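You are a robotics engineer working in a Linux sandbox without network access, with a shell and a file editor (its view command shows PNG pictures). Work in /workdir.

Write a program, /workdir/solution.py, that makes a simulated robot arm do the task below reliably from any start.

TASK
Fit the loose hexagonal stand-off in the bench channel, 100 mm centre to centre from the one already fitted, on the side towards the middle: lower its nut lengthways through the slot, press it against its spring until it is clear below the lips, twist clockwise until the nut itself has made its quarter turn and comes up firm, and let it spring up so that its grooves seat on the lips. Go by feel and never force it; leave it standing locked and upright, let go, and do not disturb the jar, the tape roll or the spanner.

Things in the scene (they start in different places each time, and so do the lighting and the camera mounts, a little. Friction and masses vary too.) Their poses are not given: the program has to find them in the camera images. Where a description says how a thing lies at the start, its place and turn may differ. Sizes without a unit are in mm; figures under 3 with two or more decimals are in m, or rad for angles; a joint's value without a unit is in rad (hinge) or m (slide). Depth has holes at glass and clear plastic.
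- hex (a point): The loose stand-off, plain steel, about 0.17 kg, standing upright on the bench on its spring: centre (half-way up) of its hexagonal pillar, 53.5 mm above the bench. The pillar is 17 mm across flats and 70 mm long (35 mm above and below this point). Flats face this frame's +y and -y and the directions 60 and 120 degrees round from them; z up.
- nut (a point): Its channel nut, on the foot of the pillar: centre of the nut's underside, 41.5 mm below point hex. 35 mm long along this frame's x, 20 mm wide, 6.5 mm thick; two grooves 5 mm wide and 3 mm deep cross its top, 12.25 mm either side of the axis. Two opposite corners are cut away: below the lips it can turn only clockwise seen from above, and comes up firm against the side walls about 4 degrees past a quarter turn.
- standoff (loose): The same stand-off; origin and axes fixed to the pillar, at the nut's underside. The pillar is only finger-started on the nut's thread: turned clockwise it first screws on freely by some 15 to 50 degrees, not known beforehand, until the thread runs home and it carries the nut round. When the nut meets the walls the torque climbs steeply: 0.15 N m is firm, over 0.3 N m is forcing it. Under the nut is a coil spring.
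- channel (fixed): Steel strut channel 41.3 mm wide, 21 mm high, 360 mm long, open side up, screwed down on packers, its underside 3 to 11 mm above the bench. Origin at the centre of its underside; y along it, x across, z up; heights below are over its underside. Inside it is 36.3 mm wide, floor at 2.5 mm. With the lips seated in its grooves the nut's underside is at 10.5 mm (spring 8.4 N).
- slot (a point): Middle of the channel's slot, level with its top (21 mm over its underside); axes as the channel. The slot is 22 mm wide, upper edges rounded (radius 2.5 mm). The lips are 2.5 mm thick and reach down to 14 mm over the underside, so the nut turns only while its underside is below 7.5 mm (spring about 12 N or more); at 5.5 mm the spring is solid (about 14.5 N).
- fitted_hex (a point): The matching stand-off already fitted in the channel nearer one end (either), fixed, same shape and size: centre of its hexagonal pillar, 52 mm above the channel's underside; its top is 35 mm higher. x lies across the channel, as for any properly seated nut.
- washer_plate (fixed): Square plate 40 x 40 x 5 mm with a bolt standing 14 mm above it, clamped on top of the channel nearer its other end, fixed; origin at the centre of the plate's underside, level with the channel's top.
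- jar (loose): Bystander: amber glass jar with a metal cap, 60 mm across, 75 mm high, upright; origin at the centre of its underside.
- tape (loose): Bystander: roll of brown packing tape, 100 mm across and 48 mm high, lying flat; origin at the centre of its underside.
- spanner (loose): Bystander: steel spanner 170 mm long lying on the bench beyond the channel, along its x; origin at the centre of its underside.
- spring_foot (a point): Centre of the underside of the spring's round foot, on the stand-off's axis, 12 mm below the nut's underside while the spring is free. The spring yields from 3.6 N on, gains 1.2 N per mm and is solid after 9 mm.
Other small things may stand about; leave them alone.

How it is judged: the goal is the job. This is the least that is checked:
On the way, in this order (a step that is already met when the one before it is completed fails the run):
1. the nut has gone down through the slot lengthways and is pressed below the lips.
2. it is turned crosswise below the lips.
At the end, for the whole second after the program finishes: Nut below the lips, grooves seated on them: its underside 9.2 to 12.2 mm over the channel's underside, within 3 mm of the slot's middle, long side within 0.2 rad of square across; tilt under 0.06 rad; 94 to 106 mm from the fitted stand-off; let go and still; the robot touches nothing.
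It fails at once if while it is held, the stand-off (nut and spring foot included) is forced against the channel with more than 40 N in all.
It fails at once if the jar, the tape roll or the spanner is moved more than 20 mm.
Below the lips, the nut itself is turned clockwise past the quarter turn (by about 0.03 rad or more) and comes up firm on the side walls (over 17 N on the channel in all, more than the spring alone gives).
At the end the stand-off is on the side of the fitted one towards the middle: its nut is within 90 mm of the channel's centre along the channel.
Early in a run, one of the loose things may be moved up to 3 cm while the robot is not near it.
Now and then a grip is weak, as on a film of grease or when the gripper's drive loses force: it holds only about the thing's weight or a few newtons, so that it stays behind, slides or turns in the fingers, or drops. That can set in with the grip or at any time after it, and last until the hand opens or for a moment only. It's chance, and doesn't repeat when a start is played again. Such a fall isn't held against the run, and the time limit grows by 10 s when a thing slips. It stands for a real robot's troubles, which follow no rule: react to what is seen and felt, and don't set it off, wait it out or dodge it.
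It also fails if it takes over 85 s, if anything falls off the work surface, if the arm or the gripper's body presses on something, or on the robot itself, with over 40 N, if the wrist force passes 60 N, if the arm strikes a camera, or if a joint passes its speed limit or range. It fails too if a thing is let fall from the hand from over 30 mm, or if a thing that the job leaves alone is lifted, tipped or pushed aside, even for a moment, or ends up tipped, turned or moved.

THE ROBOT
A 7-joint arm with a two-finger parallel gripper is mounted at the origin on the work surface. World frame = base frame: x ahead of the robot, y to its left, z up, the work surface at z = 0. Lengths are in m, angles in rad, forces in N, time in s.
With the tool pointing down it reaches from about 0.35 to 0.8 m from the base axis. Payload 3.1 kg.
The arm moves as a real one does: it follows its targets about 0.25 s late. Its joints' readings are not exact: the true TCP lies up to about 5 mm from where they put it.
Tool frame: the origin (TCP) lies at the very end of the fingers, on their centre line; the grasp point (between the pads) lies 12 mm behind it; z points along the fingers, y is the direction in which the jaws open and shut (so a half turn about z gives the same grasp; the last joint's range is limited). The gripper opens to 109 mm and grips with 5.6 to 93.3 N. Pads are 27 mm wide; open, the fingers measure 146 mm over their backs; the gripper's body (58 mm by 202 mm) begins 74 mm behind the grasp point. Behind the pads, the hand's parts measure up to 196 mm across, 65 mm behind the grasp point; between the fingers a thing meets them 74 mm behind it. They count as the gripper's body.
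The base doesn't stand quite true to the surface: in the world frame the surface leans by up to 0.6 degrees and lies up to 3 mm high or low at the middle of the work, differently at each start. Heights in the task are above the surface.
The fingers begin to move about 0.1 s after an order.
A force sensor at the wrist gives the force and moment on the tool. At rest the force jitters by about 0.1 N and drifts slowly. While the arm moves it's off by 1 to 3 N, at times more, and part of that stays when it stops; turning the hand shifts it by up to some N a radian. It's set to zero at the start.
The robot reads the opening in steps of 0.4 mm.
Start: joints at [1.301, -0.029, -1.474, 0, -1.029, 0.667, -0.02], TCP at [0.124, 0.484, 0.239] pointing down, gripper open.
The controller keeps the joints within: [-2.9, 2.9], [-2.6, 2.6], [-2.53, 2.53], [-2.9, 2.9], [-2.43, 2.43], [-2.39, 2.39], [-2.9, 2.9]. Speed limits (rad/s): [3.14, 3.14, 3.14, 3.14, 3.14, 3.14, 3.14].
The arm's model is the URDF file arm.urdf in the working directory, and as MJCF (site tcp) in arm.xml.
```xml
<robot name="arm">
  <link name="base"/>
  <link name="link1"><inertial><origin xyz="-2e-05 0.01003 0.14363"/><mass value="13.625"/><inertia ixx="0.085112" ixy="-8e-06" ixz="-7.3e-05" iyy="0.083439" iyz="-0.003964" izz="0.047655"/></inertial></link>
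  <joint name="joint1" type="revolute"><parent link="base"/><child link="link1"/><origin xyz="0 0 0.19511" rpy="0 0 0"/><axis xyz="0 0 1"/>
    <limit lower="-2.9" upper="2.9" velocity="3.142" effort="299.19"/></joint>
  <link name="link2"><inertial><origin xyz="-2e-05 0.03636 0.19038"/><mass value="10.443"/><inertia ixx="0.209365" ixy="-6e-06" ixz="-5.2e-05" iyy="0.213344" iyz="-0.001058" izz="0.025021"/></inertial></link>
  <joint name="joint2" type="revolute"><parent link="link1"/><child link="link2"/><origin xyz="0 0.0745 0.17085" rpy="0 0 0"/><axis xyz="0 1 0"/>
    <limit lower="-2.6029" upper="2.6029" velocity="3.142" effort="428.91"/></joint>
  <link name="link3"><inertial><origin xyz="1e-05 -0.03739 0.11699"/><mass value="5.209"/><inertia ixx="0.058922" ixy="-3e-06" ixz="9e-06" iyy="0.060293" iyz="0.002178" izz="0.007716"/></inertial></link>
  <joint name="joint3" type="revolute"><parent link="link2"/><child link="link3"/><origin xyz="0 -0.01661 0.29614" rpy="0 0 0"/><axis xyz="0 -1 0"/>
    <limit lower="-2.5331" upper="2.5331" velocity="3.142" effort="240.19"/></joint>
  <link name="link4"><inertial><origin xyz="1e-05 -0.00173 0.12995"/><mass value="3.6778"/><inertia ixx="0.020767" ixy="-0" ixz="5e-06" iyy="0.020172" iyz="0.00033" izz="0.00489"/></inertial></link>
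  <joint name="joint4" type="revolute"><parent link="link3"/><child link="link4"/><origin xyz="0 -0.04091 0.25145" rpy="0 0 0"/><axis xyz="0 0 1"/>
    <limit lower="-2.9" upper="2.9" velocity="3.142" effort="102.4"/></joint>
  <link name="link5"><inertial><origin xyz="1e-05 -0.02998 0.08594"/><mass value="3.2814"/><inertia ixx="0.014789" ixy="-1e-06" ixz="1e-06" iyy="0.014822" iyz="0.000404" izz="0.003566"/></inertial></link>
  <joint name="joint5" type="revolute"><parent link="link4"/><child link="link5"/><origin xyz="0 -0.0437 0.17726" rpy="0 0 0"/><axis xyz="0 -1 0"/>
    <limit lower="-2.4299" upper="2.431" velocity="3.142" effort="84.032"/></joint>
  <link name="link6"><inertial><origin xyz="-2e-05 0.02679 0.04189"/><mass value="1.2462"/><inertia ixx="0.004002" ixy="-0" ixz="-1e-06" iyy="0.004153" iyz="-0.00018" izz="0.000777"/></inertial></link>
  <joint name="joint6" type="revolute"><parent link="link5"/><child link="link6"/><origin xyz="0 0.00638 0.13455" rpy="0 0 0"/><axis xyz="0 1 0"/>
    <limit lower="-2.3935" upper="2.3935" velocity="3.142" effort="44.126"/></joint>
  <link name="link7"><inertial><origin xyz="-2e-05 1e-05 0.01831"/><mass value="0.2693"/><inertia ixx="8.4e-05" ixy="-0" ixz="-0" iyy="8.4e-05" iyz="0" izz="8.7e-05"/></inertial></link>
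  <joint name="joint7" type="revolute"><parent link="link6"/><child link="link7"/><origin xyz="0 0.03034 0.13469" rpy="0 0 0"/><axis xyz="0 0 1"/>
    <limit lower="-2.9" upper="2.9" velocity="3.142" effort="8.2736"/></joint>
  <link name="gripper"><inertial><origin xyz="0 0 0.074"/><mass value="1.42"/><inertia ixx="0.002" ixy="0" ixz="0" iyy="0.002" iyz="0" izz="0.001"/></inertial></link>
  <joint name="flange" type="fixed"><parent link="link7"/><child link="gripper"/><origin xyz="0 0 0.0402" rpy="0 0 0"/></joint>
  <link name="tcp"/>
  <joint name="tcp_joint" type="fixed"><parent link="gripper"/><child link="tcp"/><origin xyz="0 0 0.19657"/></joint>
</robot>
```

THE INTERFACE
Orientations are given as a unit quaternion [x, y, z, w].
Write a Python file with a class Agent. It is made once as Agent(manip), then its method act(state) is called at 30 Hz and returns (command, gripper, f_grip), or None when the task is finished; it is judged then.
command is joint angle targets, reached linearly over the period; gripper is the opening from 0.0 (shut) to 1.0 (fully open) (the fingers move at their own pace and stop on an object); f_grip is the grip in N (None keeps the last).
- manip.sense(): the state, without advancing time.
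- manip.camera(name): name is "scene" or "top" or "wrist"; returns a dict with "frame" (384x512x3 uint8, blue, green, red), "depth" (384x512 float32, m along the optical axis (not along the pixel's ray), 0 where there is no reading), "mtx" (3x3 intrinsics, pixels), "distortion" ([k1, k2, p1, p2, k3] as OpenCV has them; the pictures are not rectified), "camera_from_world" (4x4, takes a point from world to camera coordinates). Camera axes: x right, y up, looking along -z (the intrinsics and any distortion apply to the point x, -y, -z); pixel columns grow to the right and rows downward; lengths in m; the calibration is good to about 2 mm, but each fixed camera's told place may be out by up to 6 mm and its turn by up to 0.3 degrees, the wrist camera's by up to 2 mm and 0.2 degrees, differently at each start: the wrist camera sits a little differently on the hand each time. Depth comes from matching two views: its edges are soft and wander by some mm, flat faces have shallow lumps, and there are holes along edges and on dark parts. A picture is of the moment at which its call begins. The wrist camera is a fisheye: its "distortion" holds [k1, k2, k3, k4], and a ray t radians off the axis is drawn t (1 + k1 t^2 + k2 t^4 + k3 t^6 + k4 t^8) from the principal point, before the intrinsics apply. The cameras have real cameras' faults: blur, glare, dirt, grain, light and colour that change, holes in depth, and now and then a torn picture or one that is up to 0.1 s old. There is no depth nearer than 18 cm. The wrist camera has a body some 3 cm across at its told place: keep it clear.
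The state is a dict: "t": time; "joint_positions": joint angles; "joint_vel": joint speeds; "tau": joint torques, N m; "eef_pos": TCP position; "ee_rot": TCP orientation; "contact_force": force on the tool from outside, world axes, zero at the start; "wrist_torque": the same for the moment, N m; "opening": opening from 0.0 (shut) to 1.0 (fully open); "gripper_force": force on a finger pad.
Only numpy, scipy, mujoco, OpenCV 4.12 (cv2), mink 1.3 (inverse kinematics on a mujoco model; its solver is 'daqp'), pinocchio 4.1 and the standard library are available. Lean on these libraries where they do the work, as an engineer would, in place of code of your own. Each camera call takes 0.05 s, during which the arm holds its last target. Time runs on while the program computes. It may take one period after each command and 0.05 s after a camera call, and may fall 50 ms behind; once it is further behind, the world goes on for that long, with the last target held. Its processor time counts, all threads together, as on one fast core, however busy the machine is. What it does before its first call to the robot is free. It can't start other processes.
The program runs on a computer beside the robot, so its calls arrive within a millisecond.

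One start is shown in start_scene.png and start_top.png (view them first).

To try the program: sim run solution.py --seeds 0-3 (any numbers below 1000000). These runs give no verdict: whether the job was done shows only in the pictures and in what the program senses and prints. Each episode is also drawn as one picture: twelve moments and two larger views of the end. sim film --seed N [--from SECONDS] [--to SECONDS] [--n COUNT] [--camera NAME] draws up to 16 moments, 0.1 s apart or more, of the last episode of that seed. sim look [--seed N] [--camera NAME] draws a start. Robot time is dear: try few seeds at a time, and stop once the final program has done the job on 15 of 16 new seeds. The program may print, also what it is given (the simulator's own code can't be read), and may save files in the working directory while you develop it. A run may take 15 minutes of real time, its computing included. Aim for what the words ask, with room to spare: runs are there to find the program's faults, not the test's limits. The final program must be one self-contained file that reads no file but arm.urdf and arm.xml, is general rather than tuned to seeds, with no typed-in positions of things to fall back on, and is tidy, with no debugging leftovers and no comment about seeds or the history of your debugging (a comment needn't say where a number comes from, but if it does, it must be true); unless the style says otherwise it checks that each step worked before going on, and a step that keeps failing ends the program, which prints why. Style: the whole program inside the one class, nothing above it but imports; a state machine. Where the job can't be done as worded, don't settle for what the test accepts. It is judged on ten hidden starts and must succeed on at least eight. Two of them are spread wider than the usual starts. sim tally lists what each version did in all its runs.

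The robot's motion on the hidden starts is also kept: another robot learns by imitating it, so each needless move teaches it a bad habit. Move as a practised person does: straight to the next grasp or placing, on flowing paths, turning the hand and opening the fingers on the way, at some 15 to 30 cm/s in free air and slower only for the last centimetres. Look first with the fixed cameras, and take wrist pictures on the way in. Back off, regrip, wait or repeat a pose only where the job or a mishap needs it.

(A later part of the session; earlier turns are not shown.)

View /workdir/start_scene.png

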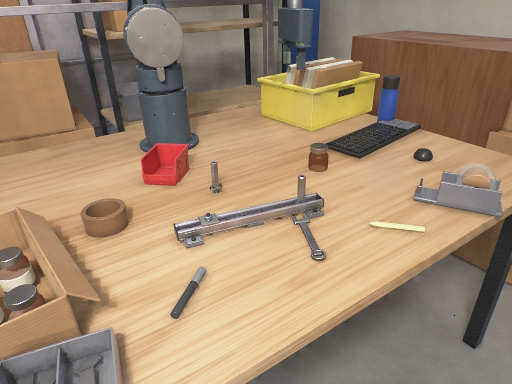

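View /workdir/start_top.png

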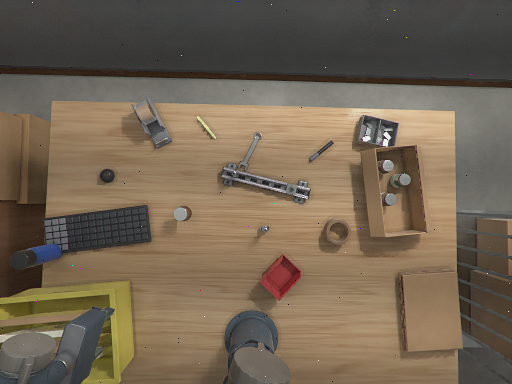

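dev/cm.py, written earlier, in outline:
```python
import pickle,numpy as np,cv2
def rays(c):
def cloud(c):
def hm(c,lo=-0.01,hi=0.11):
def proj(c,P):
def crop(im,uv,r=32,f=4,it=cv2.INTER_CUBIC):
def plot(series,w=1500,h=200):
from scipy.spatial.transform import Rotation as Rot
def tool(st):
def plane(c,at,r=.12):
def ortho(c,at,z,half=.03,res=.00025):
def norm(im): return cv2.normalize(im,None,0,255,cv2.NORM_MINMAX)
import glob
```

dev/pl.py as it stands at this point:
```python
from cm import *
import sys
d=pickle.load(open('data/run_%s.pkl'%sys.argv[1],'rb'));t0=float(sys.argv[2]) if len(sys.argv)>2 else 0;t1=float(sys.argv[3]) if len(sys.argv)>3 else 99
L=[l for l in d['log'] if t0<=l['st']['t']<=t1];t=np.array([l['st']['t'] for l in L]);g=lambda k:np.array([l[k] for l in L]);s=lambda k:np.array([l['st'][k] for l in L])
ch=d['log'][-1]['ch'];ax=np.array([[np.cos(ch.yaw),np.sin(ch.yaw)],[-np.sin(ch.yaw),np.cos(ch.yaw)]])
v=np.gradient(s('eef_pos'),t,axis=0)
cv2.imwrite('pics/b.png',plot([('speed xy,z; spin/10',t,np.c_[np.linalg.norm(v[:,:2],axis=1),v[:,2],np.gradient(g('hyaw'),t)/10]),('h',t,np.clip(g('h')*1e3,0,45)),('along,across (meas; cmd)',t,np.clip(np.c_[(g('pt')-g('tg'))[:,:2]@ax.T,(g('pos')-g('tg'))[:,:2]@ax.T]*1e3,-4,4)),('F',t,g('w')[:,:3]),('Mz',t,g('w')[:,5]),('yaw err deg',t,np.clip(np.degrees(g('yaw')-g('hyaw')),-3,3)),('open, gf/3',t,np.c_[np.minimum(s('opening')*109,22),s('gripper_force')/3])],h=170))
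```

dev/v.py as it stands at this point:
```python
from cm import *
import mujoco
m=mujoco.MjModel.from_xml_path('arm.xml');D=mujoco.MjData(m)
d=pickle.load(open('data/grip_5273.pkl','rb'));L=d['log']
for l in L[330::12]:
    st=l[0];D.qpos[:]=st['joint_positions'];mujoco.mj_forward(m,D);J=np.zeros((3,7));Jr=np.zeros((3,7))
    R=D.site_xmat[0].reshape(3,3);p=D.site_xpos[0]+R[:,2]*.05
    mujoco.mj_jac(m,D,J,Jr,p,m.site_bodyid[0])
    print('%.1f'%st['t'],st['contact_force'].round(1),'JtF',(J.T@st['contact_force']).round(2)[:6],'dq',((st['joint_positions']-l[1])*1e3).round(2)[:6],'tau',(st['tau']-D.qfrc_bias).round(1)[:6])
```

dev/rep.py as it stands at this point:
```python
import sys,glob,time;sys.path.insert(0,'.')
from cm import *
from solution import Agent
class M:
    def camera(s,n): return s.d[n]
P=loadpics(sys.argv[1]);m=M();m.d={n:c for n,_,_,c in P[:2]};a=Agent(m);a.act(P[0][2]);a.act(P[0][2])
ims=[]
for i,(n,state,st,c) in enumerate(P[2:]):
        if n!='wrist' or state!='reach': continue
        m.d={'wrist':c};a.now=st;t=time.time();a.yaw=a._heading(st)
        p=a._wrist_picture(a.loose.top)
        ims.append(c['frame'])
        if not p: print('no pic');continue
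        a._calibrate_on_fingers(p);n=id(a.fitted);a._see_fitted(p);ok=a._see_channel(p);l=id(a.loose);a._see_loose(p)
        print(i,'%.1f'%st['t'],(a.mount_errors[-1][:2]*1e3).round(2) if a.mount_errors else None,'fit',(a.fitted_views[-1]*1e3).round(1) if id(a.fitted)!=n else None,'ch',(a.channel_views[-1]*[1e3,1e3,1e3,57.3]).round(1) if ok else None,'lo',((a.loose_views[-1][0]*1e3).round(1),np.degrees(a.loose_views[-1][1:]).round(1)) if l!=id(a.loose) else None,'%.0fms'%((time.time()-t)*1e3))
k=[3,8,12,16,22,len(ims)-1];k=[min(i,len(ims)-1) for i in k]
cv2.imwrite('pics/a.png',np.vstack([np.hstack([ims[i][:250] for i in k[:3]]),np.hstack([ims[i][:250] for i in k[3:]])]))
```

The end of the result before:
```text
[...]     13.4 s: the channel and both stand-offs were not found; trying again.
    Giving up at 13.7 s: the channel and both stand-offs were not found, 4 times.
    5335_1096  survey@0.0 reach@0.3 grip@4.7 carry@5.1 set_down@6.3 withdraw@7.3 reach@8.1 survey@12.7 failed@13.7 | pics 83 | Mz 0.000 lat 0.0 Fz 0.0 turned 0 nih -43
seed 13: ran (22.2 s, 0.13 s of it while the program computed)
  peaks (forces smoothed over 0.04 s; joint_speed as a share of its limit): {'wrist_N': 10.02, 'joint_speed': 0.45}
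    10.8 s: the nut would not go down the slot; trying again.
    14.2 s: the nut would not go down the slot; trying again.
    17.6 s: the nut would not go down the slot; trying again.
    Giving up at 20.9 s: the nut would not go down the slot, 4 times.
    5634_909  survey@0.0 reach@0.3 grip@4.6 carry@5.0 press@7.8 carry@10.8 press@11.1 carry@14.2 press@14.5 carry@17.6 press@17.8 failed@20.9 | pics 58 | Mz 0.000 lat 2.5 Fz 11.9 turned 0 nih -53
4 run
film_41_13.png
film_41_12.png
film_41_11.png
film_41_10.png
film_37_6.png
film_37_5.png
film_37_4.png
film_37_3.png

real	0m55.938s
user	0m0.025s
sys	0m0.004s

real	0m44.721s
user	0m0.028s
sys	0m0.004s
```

```bash
cd /workdir; cat > dev/fr.py <<'E'
from cm import *
import sys
rows=[]
for a in sys.argv[1:]:
    key,t0,t1=a.split(':');P=[p for p in loadpics(key) if p[0]=='wrist'];ts=np.array([p[2]['t'] for p in P]);r=[]
    for t in np.linspace(float(t0),float(t1),6):
        p=P[abs(ts-t).argmin()];im=cv2.resize(p[3]['frame'][90:250,176:336],None,fx=2,fy=2,interpolation=cv2.INTER_CUBIC)
        cv2.putText(im,'%.2f %s'%(p[2]['t'],p[1]),(3,14),0,.5,(255,0,0));r.append(im)
    rows.append(np.hstack(r))
cv2.imwrite('pics/a.png',np.vstack(rows))
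E
python dev/fr.py 5302_862:5.6:7.8 5321_985:5.9:8.2 5678_809:6.4:8.8 5335_1096:5.8:8.6 5634_909:6.8:8; python dev/pl.py 5634_909 5 15
```

View /workdir/pics/a.png

View /workdir/pics/b.png

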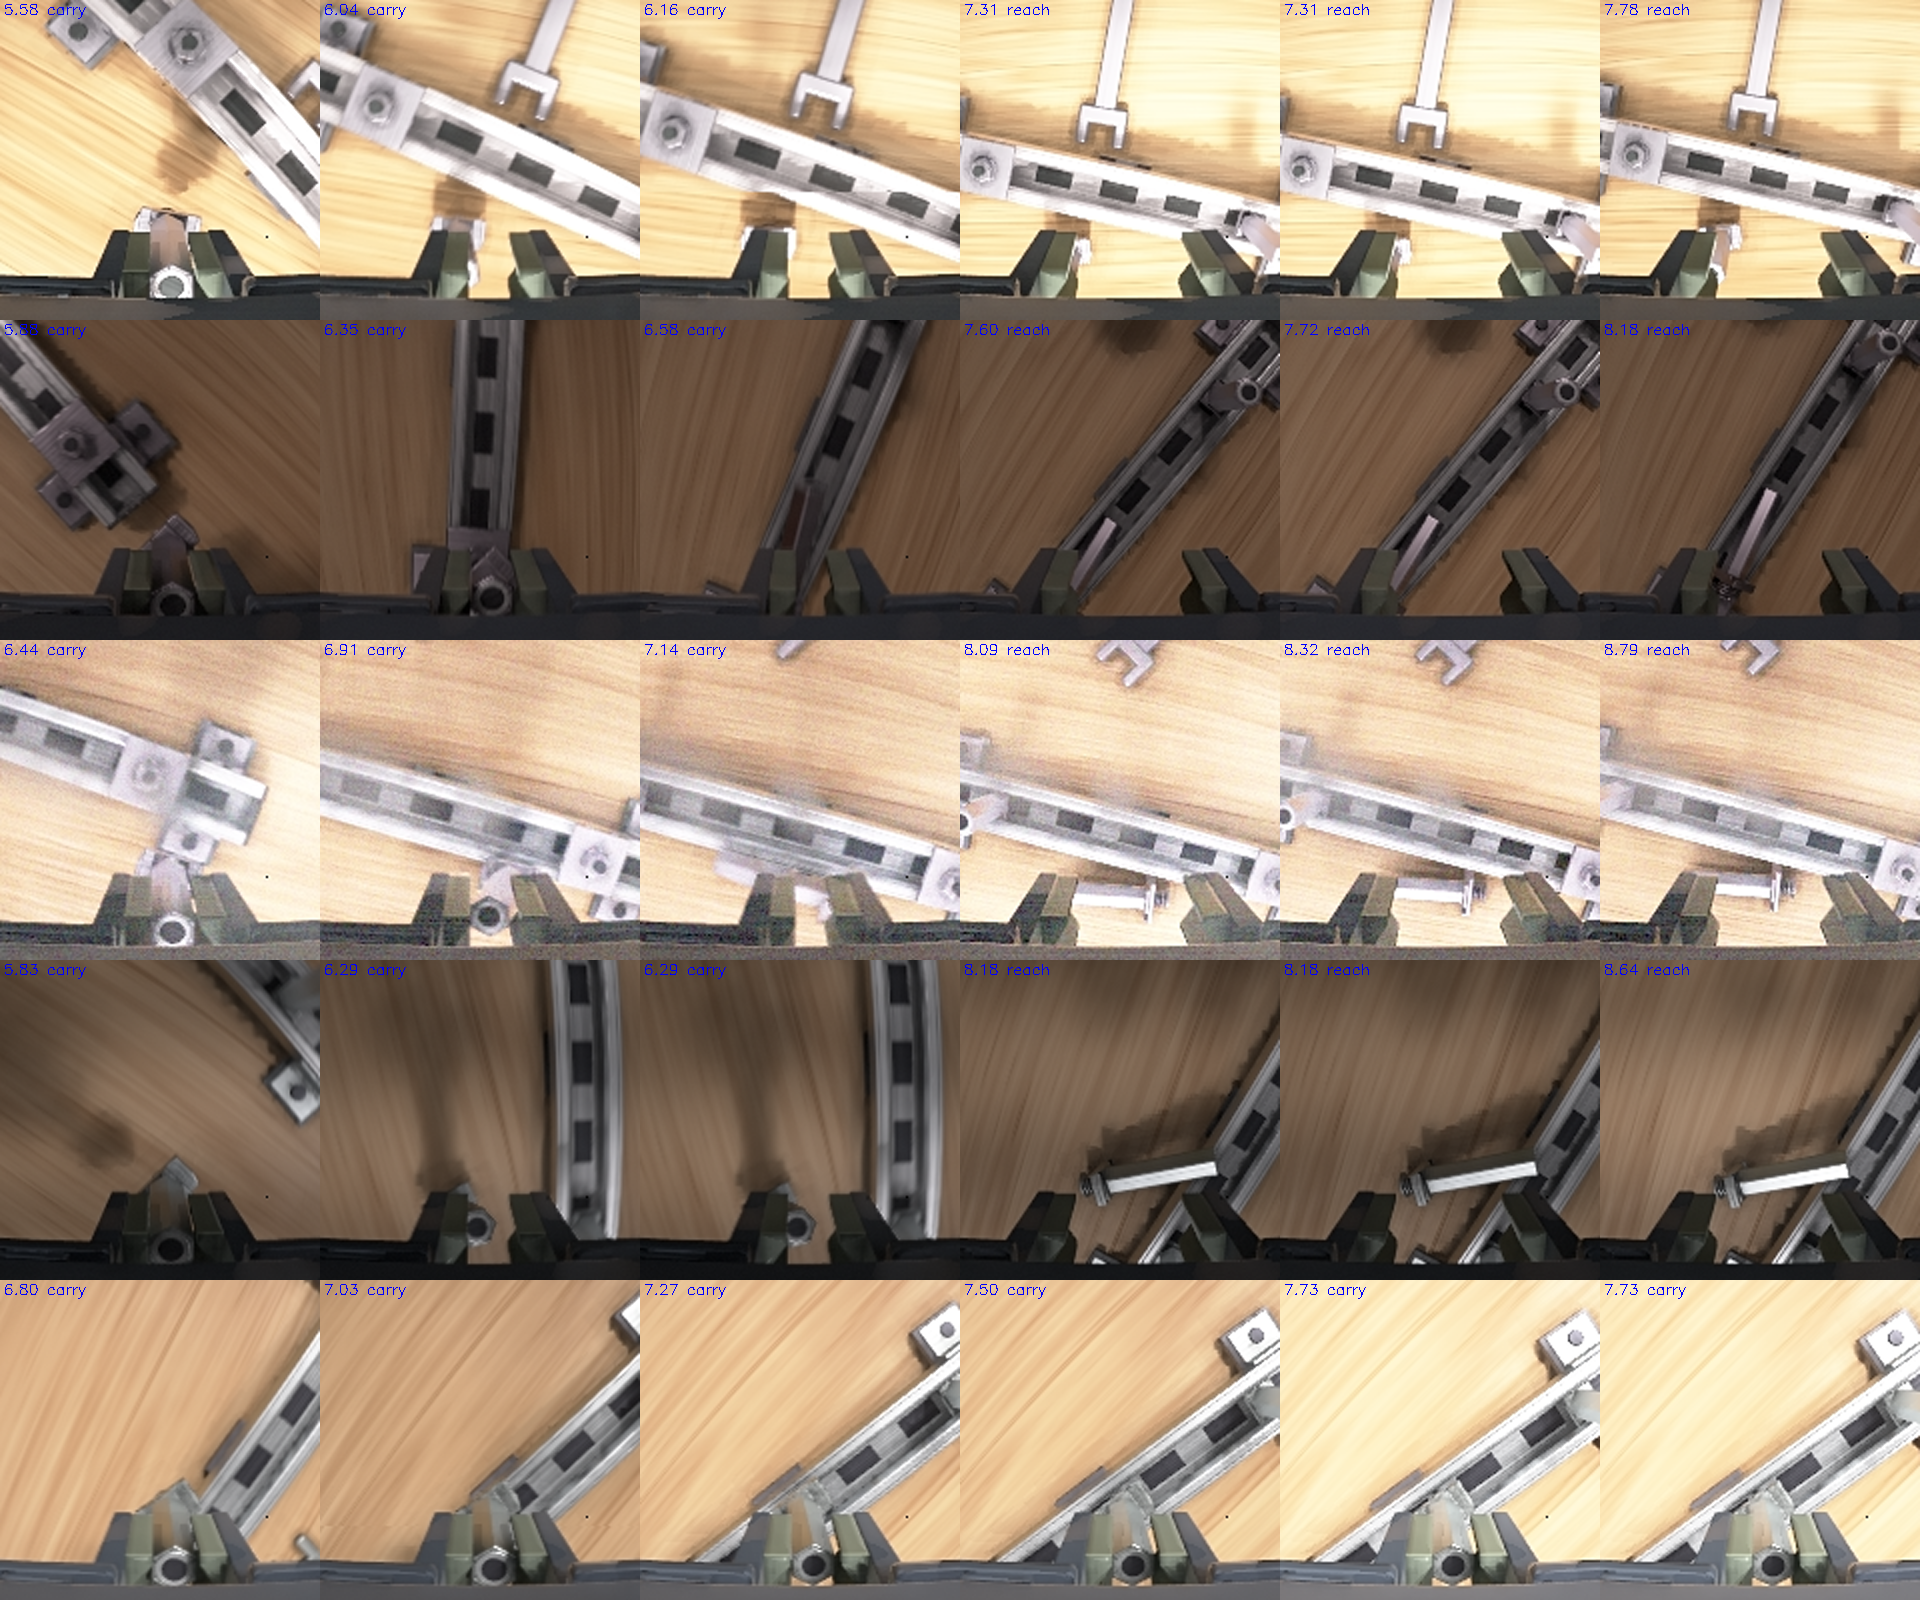

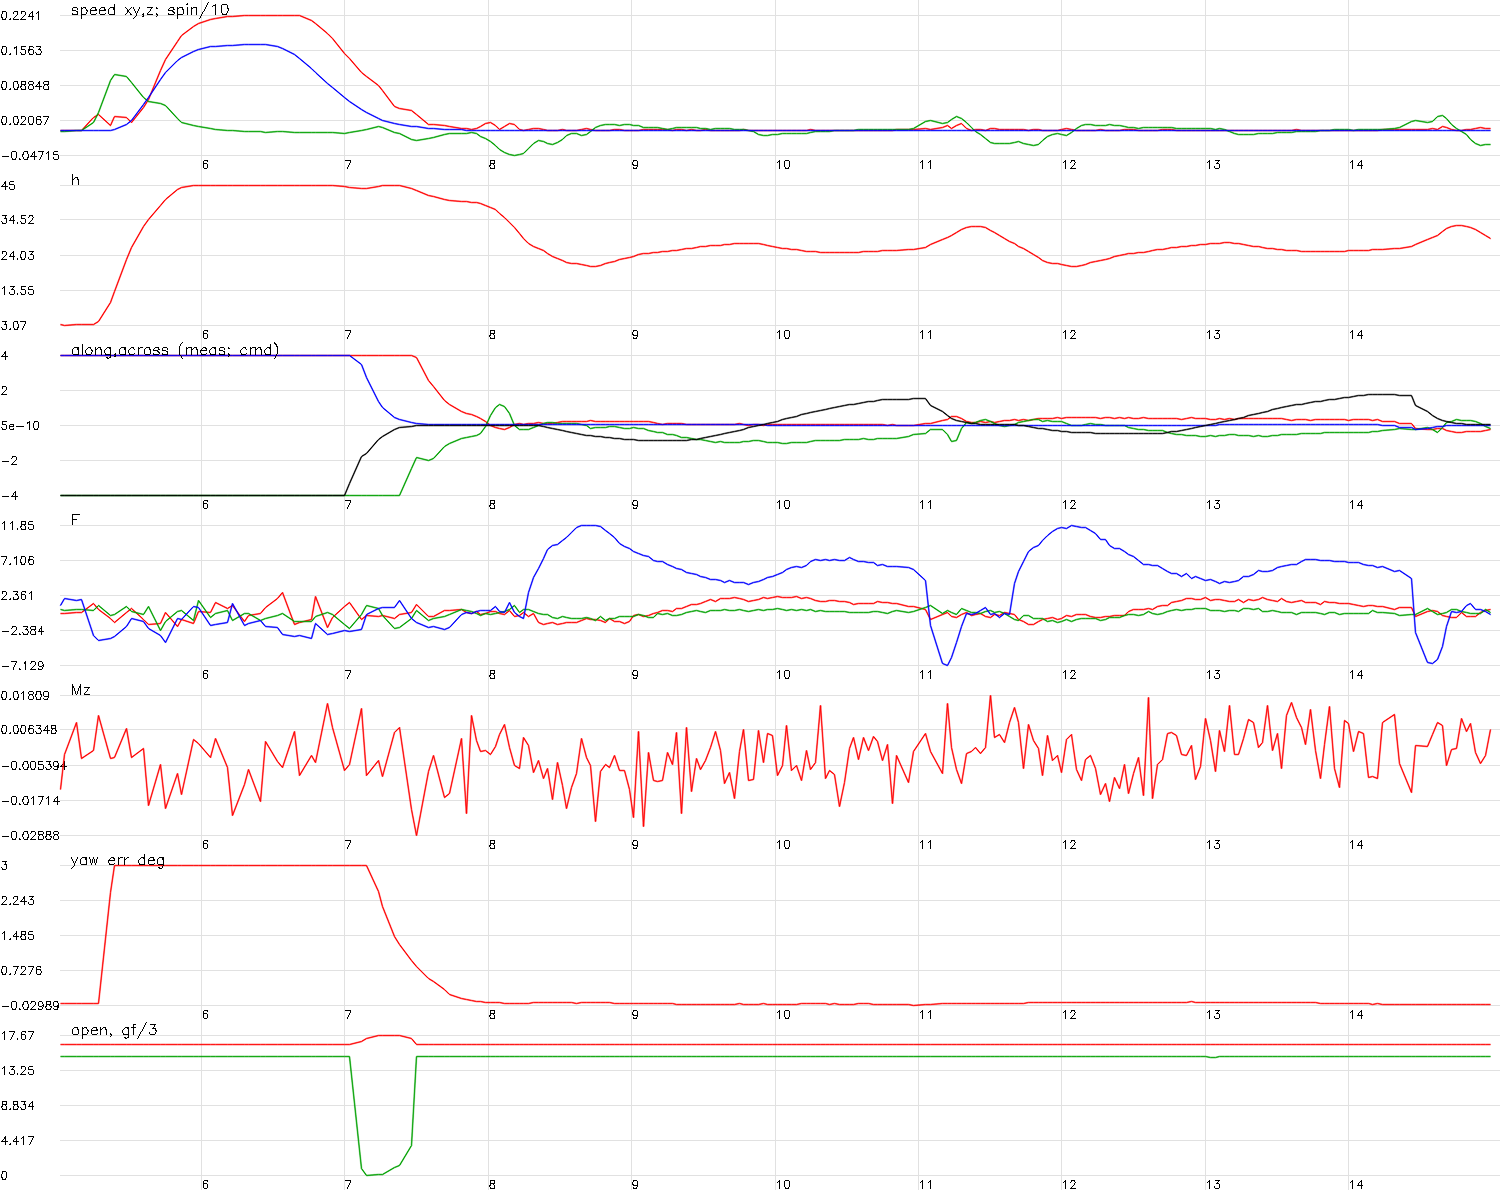

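```bash
cd /workdir; cat > dev/v.py <<'E'
from cm import *
for f in sorted(glob.glob('data/run_*')):
    L=pickle.load(open(f,'rb'))['log'];D=[];last=None
    for l in L:
        if l['state']=='carry' and isinstance(l['dbg'],tuple) and l['dbg'] is not last: D.append(np.r_[l['dbg'][0],l['dbg'][1][1:]*1e3,np.degrees(l['dbg'][2])]);last=l['dbg']
    if not D: continue
    D=np.array(D);c=[l for l in L if l['state']=='carry']
    print(f[9:],len(D),'score %.2f'%D[:,0].min(),'y %.1f'%np.median(D[:,1]),'slide',np.percentile(D[:,2],[0,50,100]).round(1),'yaw0 %.1f'%np.degrees(c[0]['nih']),np.percentile(D[:,3],[10,50,90]).round(1),'hold',(c[0]['hold']*1e3).round(1),'hmax %.0f'%(max(l['h'] for l in c)*1e3),'top',c[0]['loose'].top[:2].round(2),'chyaw %.0f'%np.degrees(c[0]['ch'].yaw),'j7',np.round([min(l['st']['joint_positions'][6] for l in L),max(l['st']['joint_positions'][6] for l in L)],2))
d=pickle.load(open('data/start3.pkl','rb'));P=np.vstack([cloud(d[n])[d[n]['depth']>0] for n in('scene',)])
L=pickle.load(open('data/run_5312_1056.pkl','rb'))['log']
for l in L[:50:5]:
    p=l['st']['eef_pos'];k=(np.linalg.norm(P[:,:2]-p[:2],axis=1)<.08)&(P[:,2]<.21);print(p.round(3),np.percentile(P[k,2],[90,99]).round(3) if k.any() else '')
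E
python dev/v.py; python dev/pl.py 5672_827 4 25
```

View /workdir/pics/b.png

```text
5131_779.pkl 22 score 0.85 y 0.1 slide [1.2 1.3 1.4] yaw0 79.0 [77.7 78.3 79. ] hold [ 0.1  0.  44. ] hmax 59 top [0.65 0.05] chyaw 81 j7 [-0.86  1.92]
5241_931.pkl 15 score 0.74 y -0.1 slide [0.3 0.3 0.4] yaw0 12.9 [10.8 11.8 12.8] hold [ 0.1  0.  44. ] hmax 45 top [0.49 0.08] chyaw 74 j7 [-1.02  1.16]
5302_862.pkl 20 score 0.33 y -0.4 slide [-2.7  1.   4.3] yaw0 80.8 [74.8 77.9 86.8] hold [ 0.1  0.  44. ] hmax 45 top [ 0.64 -0.05] chyaw 76 j7 [-0.59  1.91]
5312_1056.pkl 19 score 0.62 y -0.1 slide [0.9 1.1 1.3] yaw0 -49.7 [-50.7 -49.9 -49.6] hold [ 0.3  0.  44. ] hmax 47 top [ 0.65 -0.  ] chyaw -104 j7 [-2.23 -0.02]
Traceback (most recent call last):
  File "/workdir/dev/v.py", line 5, in <module>
    if l['state']=='carry' and isinstance(l['dbg'],tuple) and l['dbg'] is not last: D.append(np.r_[l['dbg'][0],l['dbg'][1][1:]*1e3,np.degrees(l['dbg'][2])]);last=l['dbg']
                                                                                                               ~~~~~~~~~~~^^^^
IndexError: invalid index to scalar variable.
```

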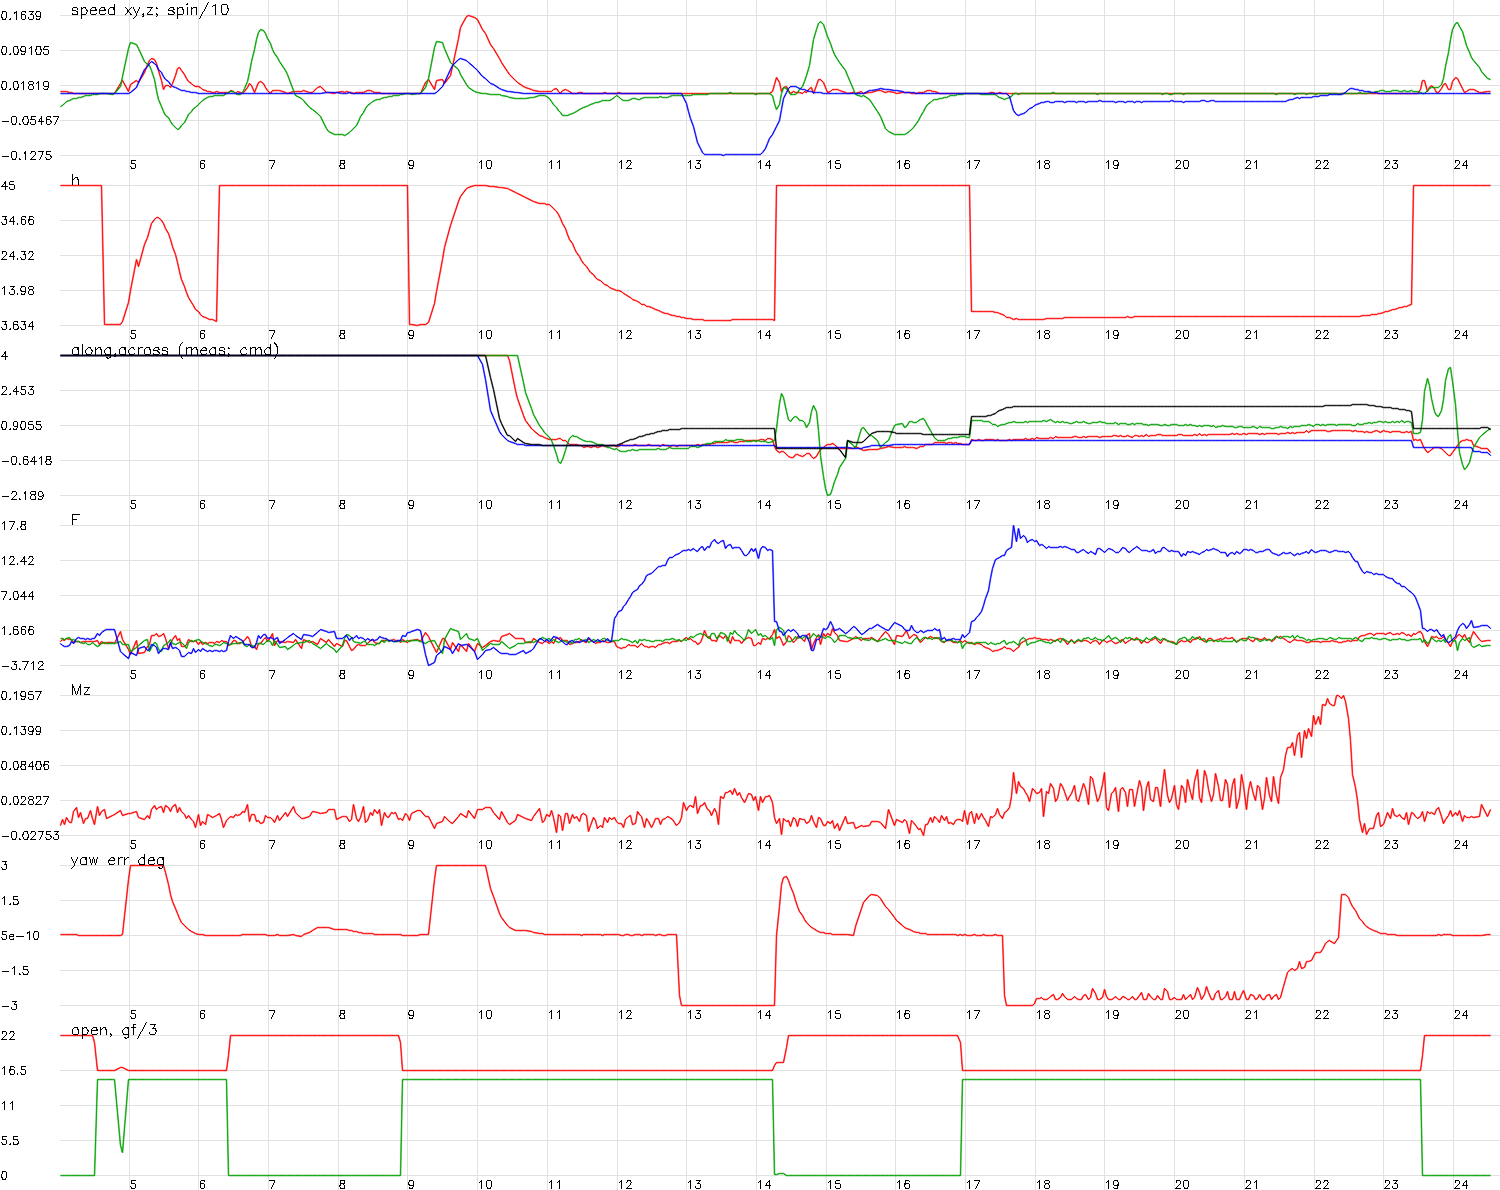

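```bash
cd /workdir; sed -i "s/isinstance(l\['dbg'\],tuple) and/isinstance(l['dbg'],tuple) and np.ndim(l['dbg'][1])==1 and/" dev/v.py; python dev/v.py; python - <<'E'
import pickle,numpy as np
L=pickle.load(open('data/run_5302_862.pkl','rb'))['log'];last=None
for l in L:
    if l['state']=='carry' and l['dbg'] is not last: print(round(l['st']['t'],1),np.round(l['dbg'][0],2) if isinstance(l['dbg'],tuple) else l['dbg'], (np.round(l['dbg'][1][2]*1e3,1),round(np.degrees(l['dbg'][2]),1)) if isinstance(l['dbg'],tuple) else '');last=l['dbg']
E
```

```text
5131_779.pkl 22 score 0.85 y 0.1 slide [1.2 1.3 1.4] yaw0 79.0 [77.7 78.3 79. ] hold [ 0.1  0.  44. ] hmax 59 top [0.65 0.05] chyaw 81 j7 [-0.86  1.92]
5241_931.pkl 15 score 0.74 y -0.1 slide [0.3 0.3 0.4] yaw0 12.9 [10.8 11.8 12.8] hold [ 0.1  0.  44. ] hmax 45 top [0.49 0.08] chyaw 74 j7 [-1.02  1.16]
5302_862.pkl 20 score 0.33 y -0.4 slide [-2.7  1.   4.3] yaw0 80.8 [74.8 77.9 86.8] hold [ 0.1  0.  44. ] hmax 45 top [ 0.64 -0.05] chyaw 76 j7 [-0.59  1.91]
5312_1056.pkl 19 score 0.62 y -0.1 slide [0.9 1.1 1.3] yaw0 -49.7 [-50.7 -49.9 -49.6] hold [ 0.3  0.  44. ] hmax 47 top [ 0.65 -0.  ] chyaw -104 j7 [-2.23 -0.02]
5321_985.pkl 13 score 0.81 y -0.2 slide [ 0.7  0.8 28.7] yaw0 -44.4 [-46.5 -42.8 -42.2] hold [ 0.3  0.  44. ] hmax 60 top [0.55 0.08] chyaw -97 j7 [-1.96 -0.02]
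5335_1096.pkl 9 score 0.92 y -0.1 slide [0.8 0.9 6. ] yaw0 -45.0 [-46.3 -43.1 -42. ] hold [ 0.2  0.  43.9] hmax 46 top [ 0.59 -0.05] chyaw 79 j7 [-2.03 -0.02]
5342_938.pkl 23 score 0.83 y 0.0 slide [ 0.3  0.6 13.5] yaw0 11.3 [10.2 11.8 12.3] hold [ 0.2  0.  44. ] hmax 45 top [ 0.54 -0.01] chyaw -87 j7 [-1.34  0.76]
5406_1008.pkl 20 score 0.62 y 0.1 slide [0.5 0.9 1.2] yaw0 3.6 [1.6 3.7 4.9] hold [ 0.3  0.  44. ] hmax 46 top [ 0.66 -0.05] chyaw 100 j7 [-1.77  0.46]
5581_1066.pkl 21 score 0.61 y -0.1 slide [0.8 1.2 1.7] yaw0 59.3 [59.7 60.6 63.1] hold [ 0.2 -0.  43.9] hmax 46 top [0.53 0.  ] chyaw 100 j7 [-0.73  1.57]
5634_909.pkl 32 score 0.85 y -0.0 slide [0.8 1.1 7.2] yaw0 -53.4 [-55.3 -53.3 -51.8] hold [ 0.2  0.  44. ] hmax 46 top [ 0.48 -0.15] chyaw -98 j7 [-2.22 -0.02]
5672_827.pkl 20 score 0.86 y 0.1 slide [0.7 0.9 5.4] yaw0 5.0 [4.1 5.  5.8] hold [ 0.2  0.  44. ] hmax 45 top [0.54 0.05] chyaw 79 j7 [-1.32  0.87]
5678_809.pkl 15 score 0.71 y 0.4 slide [-0.2 -0.  20.7] yaw0 75.1 [73.4 75.2 77.6] hold [ 0.1  0.  43.9] hmax 59 top [0.57 0.08] chyaw -94 j7 [-1.16 -0.02]
[0.121 0.478 0.229] [0.153 0.163]
[0.121 0.476 0.227] [0.153 0.163]
[0.133 0.459 0.227] [0.15  0.163]
[0.153 0.429 0.224] [0.146 0.163]
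[0.178 0.395 0.221] [0.007 0.01 ]
[0.21  0.348 0.215] [0.007 0.009]
[0.254 0.285 0.206] [0.006 0.008]
[0.296 0.226 0.196] [0.005 0.007]
[0.343 0.158 0.183] [0.004 0.006]
[0.388 0.102 0.169] [0.004 0.036]
5.1 0.6644734 
5.1 0.44 (np.float64(2.1), np.float64(79.1))
5.2 0.46 (np.float64(2.1), np.float64(79.4))
5.3 0.43 (np.float64(2.0), np.float64(79.4))
5.5 0.44 (np.float64(2.1), np.float64(75.0))
5.6 0.41 (np.float64(1.6), np.float64(75.7))
5.7 0.41 (np.float64(2.3), np.float64(77.4))
5.8 0.67 (np.float64(4.3), np.float64(77.2))
5.9 0.08680889 
6.0 0.18241076 
6.2 0.103879094 
14.6 0.57651246 
14.6 0.33 (np.float64(0.7), np.float64(77.6))
14.8 0.32781377 
14.9 0.31946602 
15.0 0.37 (np.float64(1.4), np.float64(75.0))
15.1 0.35 (np.float64(-0.4), np.float64(73.8))
15.2 0.36 (np.float64(-2.0), np.float64(73.2))
15.3 0.39 (np.float64(0.4), np.float64(87.0))
15.5 0.32642263 
15.6 0.37 (np.float64(-2.7), np.float64(86.8))
15.7 0.38 (np.float64(-2.2), np.float64(89.2))
15.8 0.37 (np.float64(-0.1), np.float64(75.2))
15.9 0.36 (np.float64(0.3), np.float64(75.5))
16.0 0.44 (np.float64(2.1), np.float64(79.1))
16.2 0.37 (np.float64(0.6), np.float64(78.3))
16.3 0.36 (np.float64(0.6), np.float64(79.1))
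16.4 0.38 (np.float64(1.9), np.float64(80.5))
```

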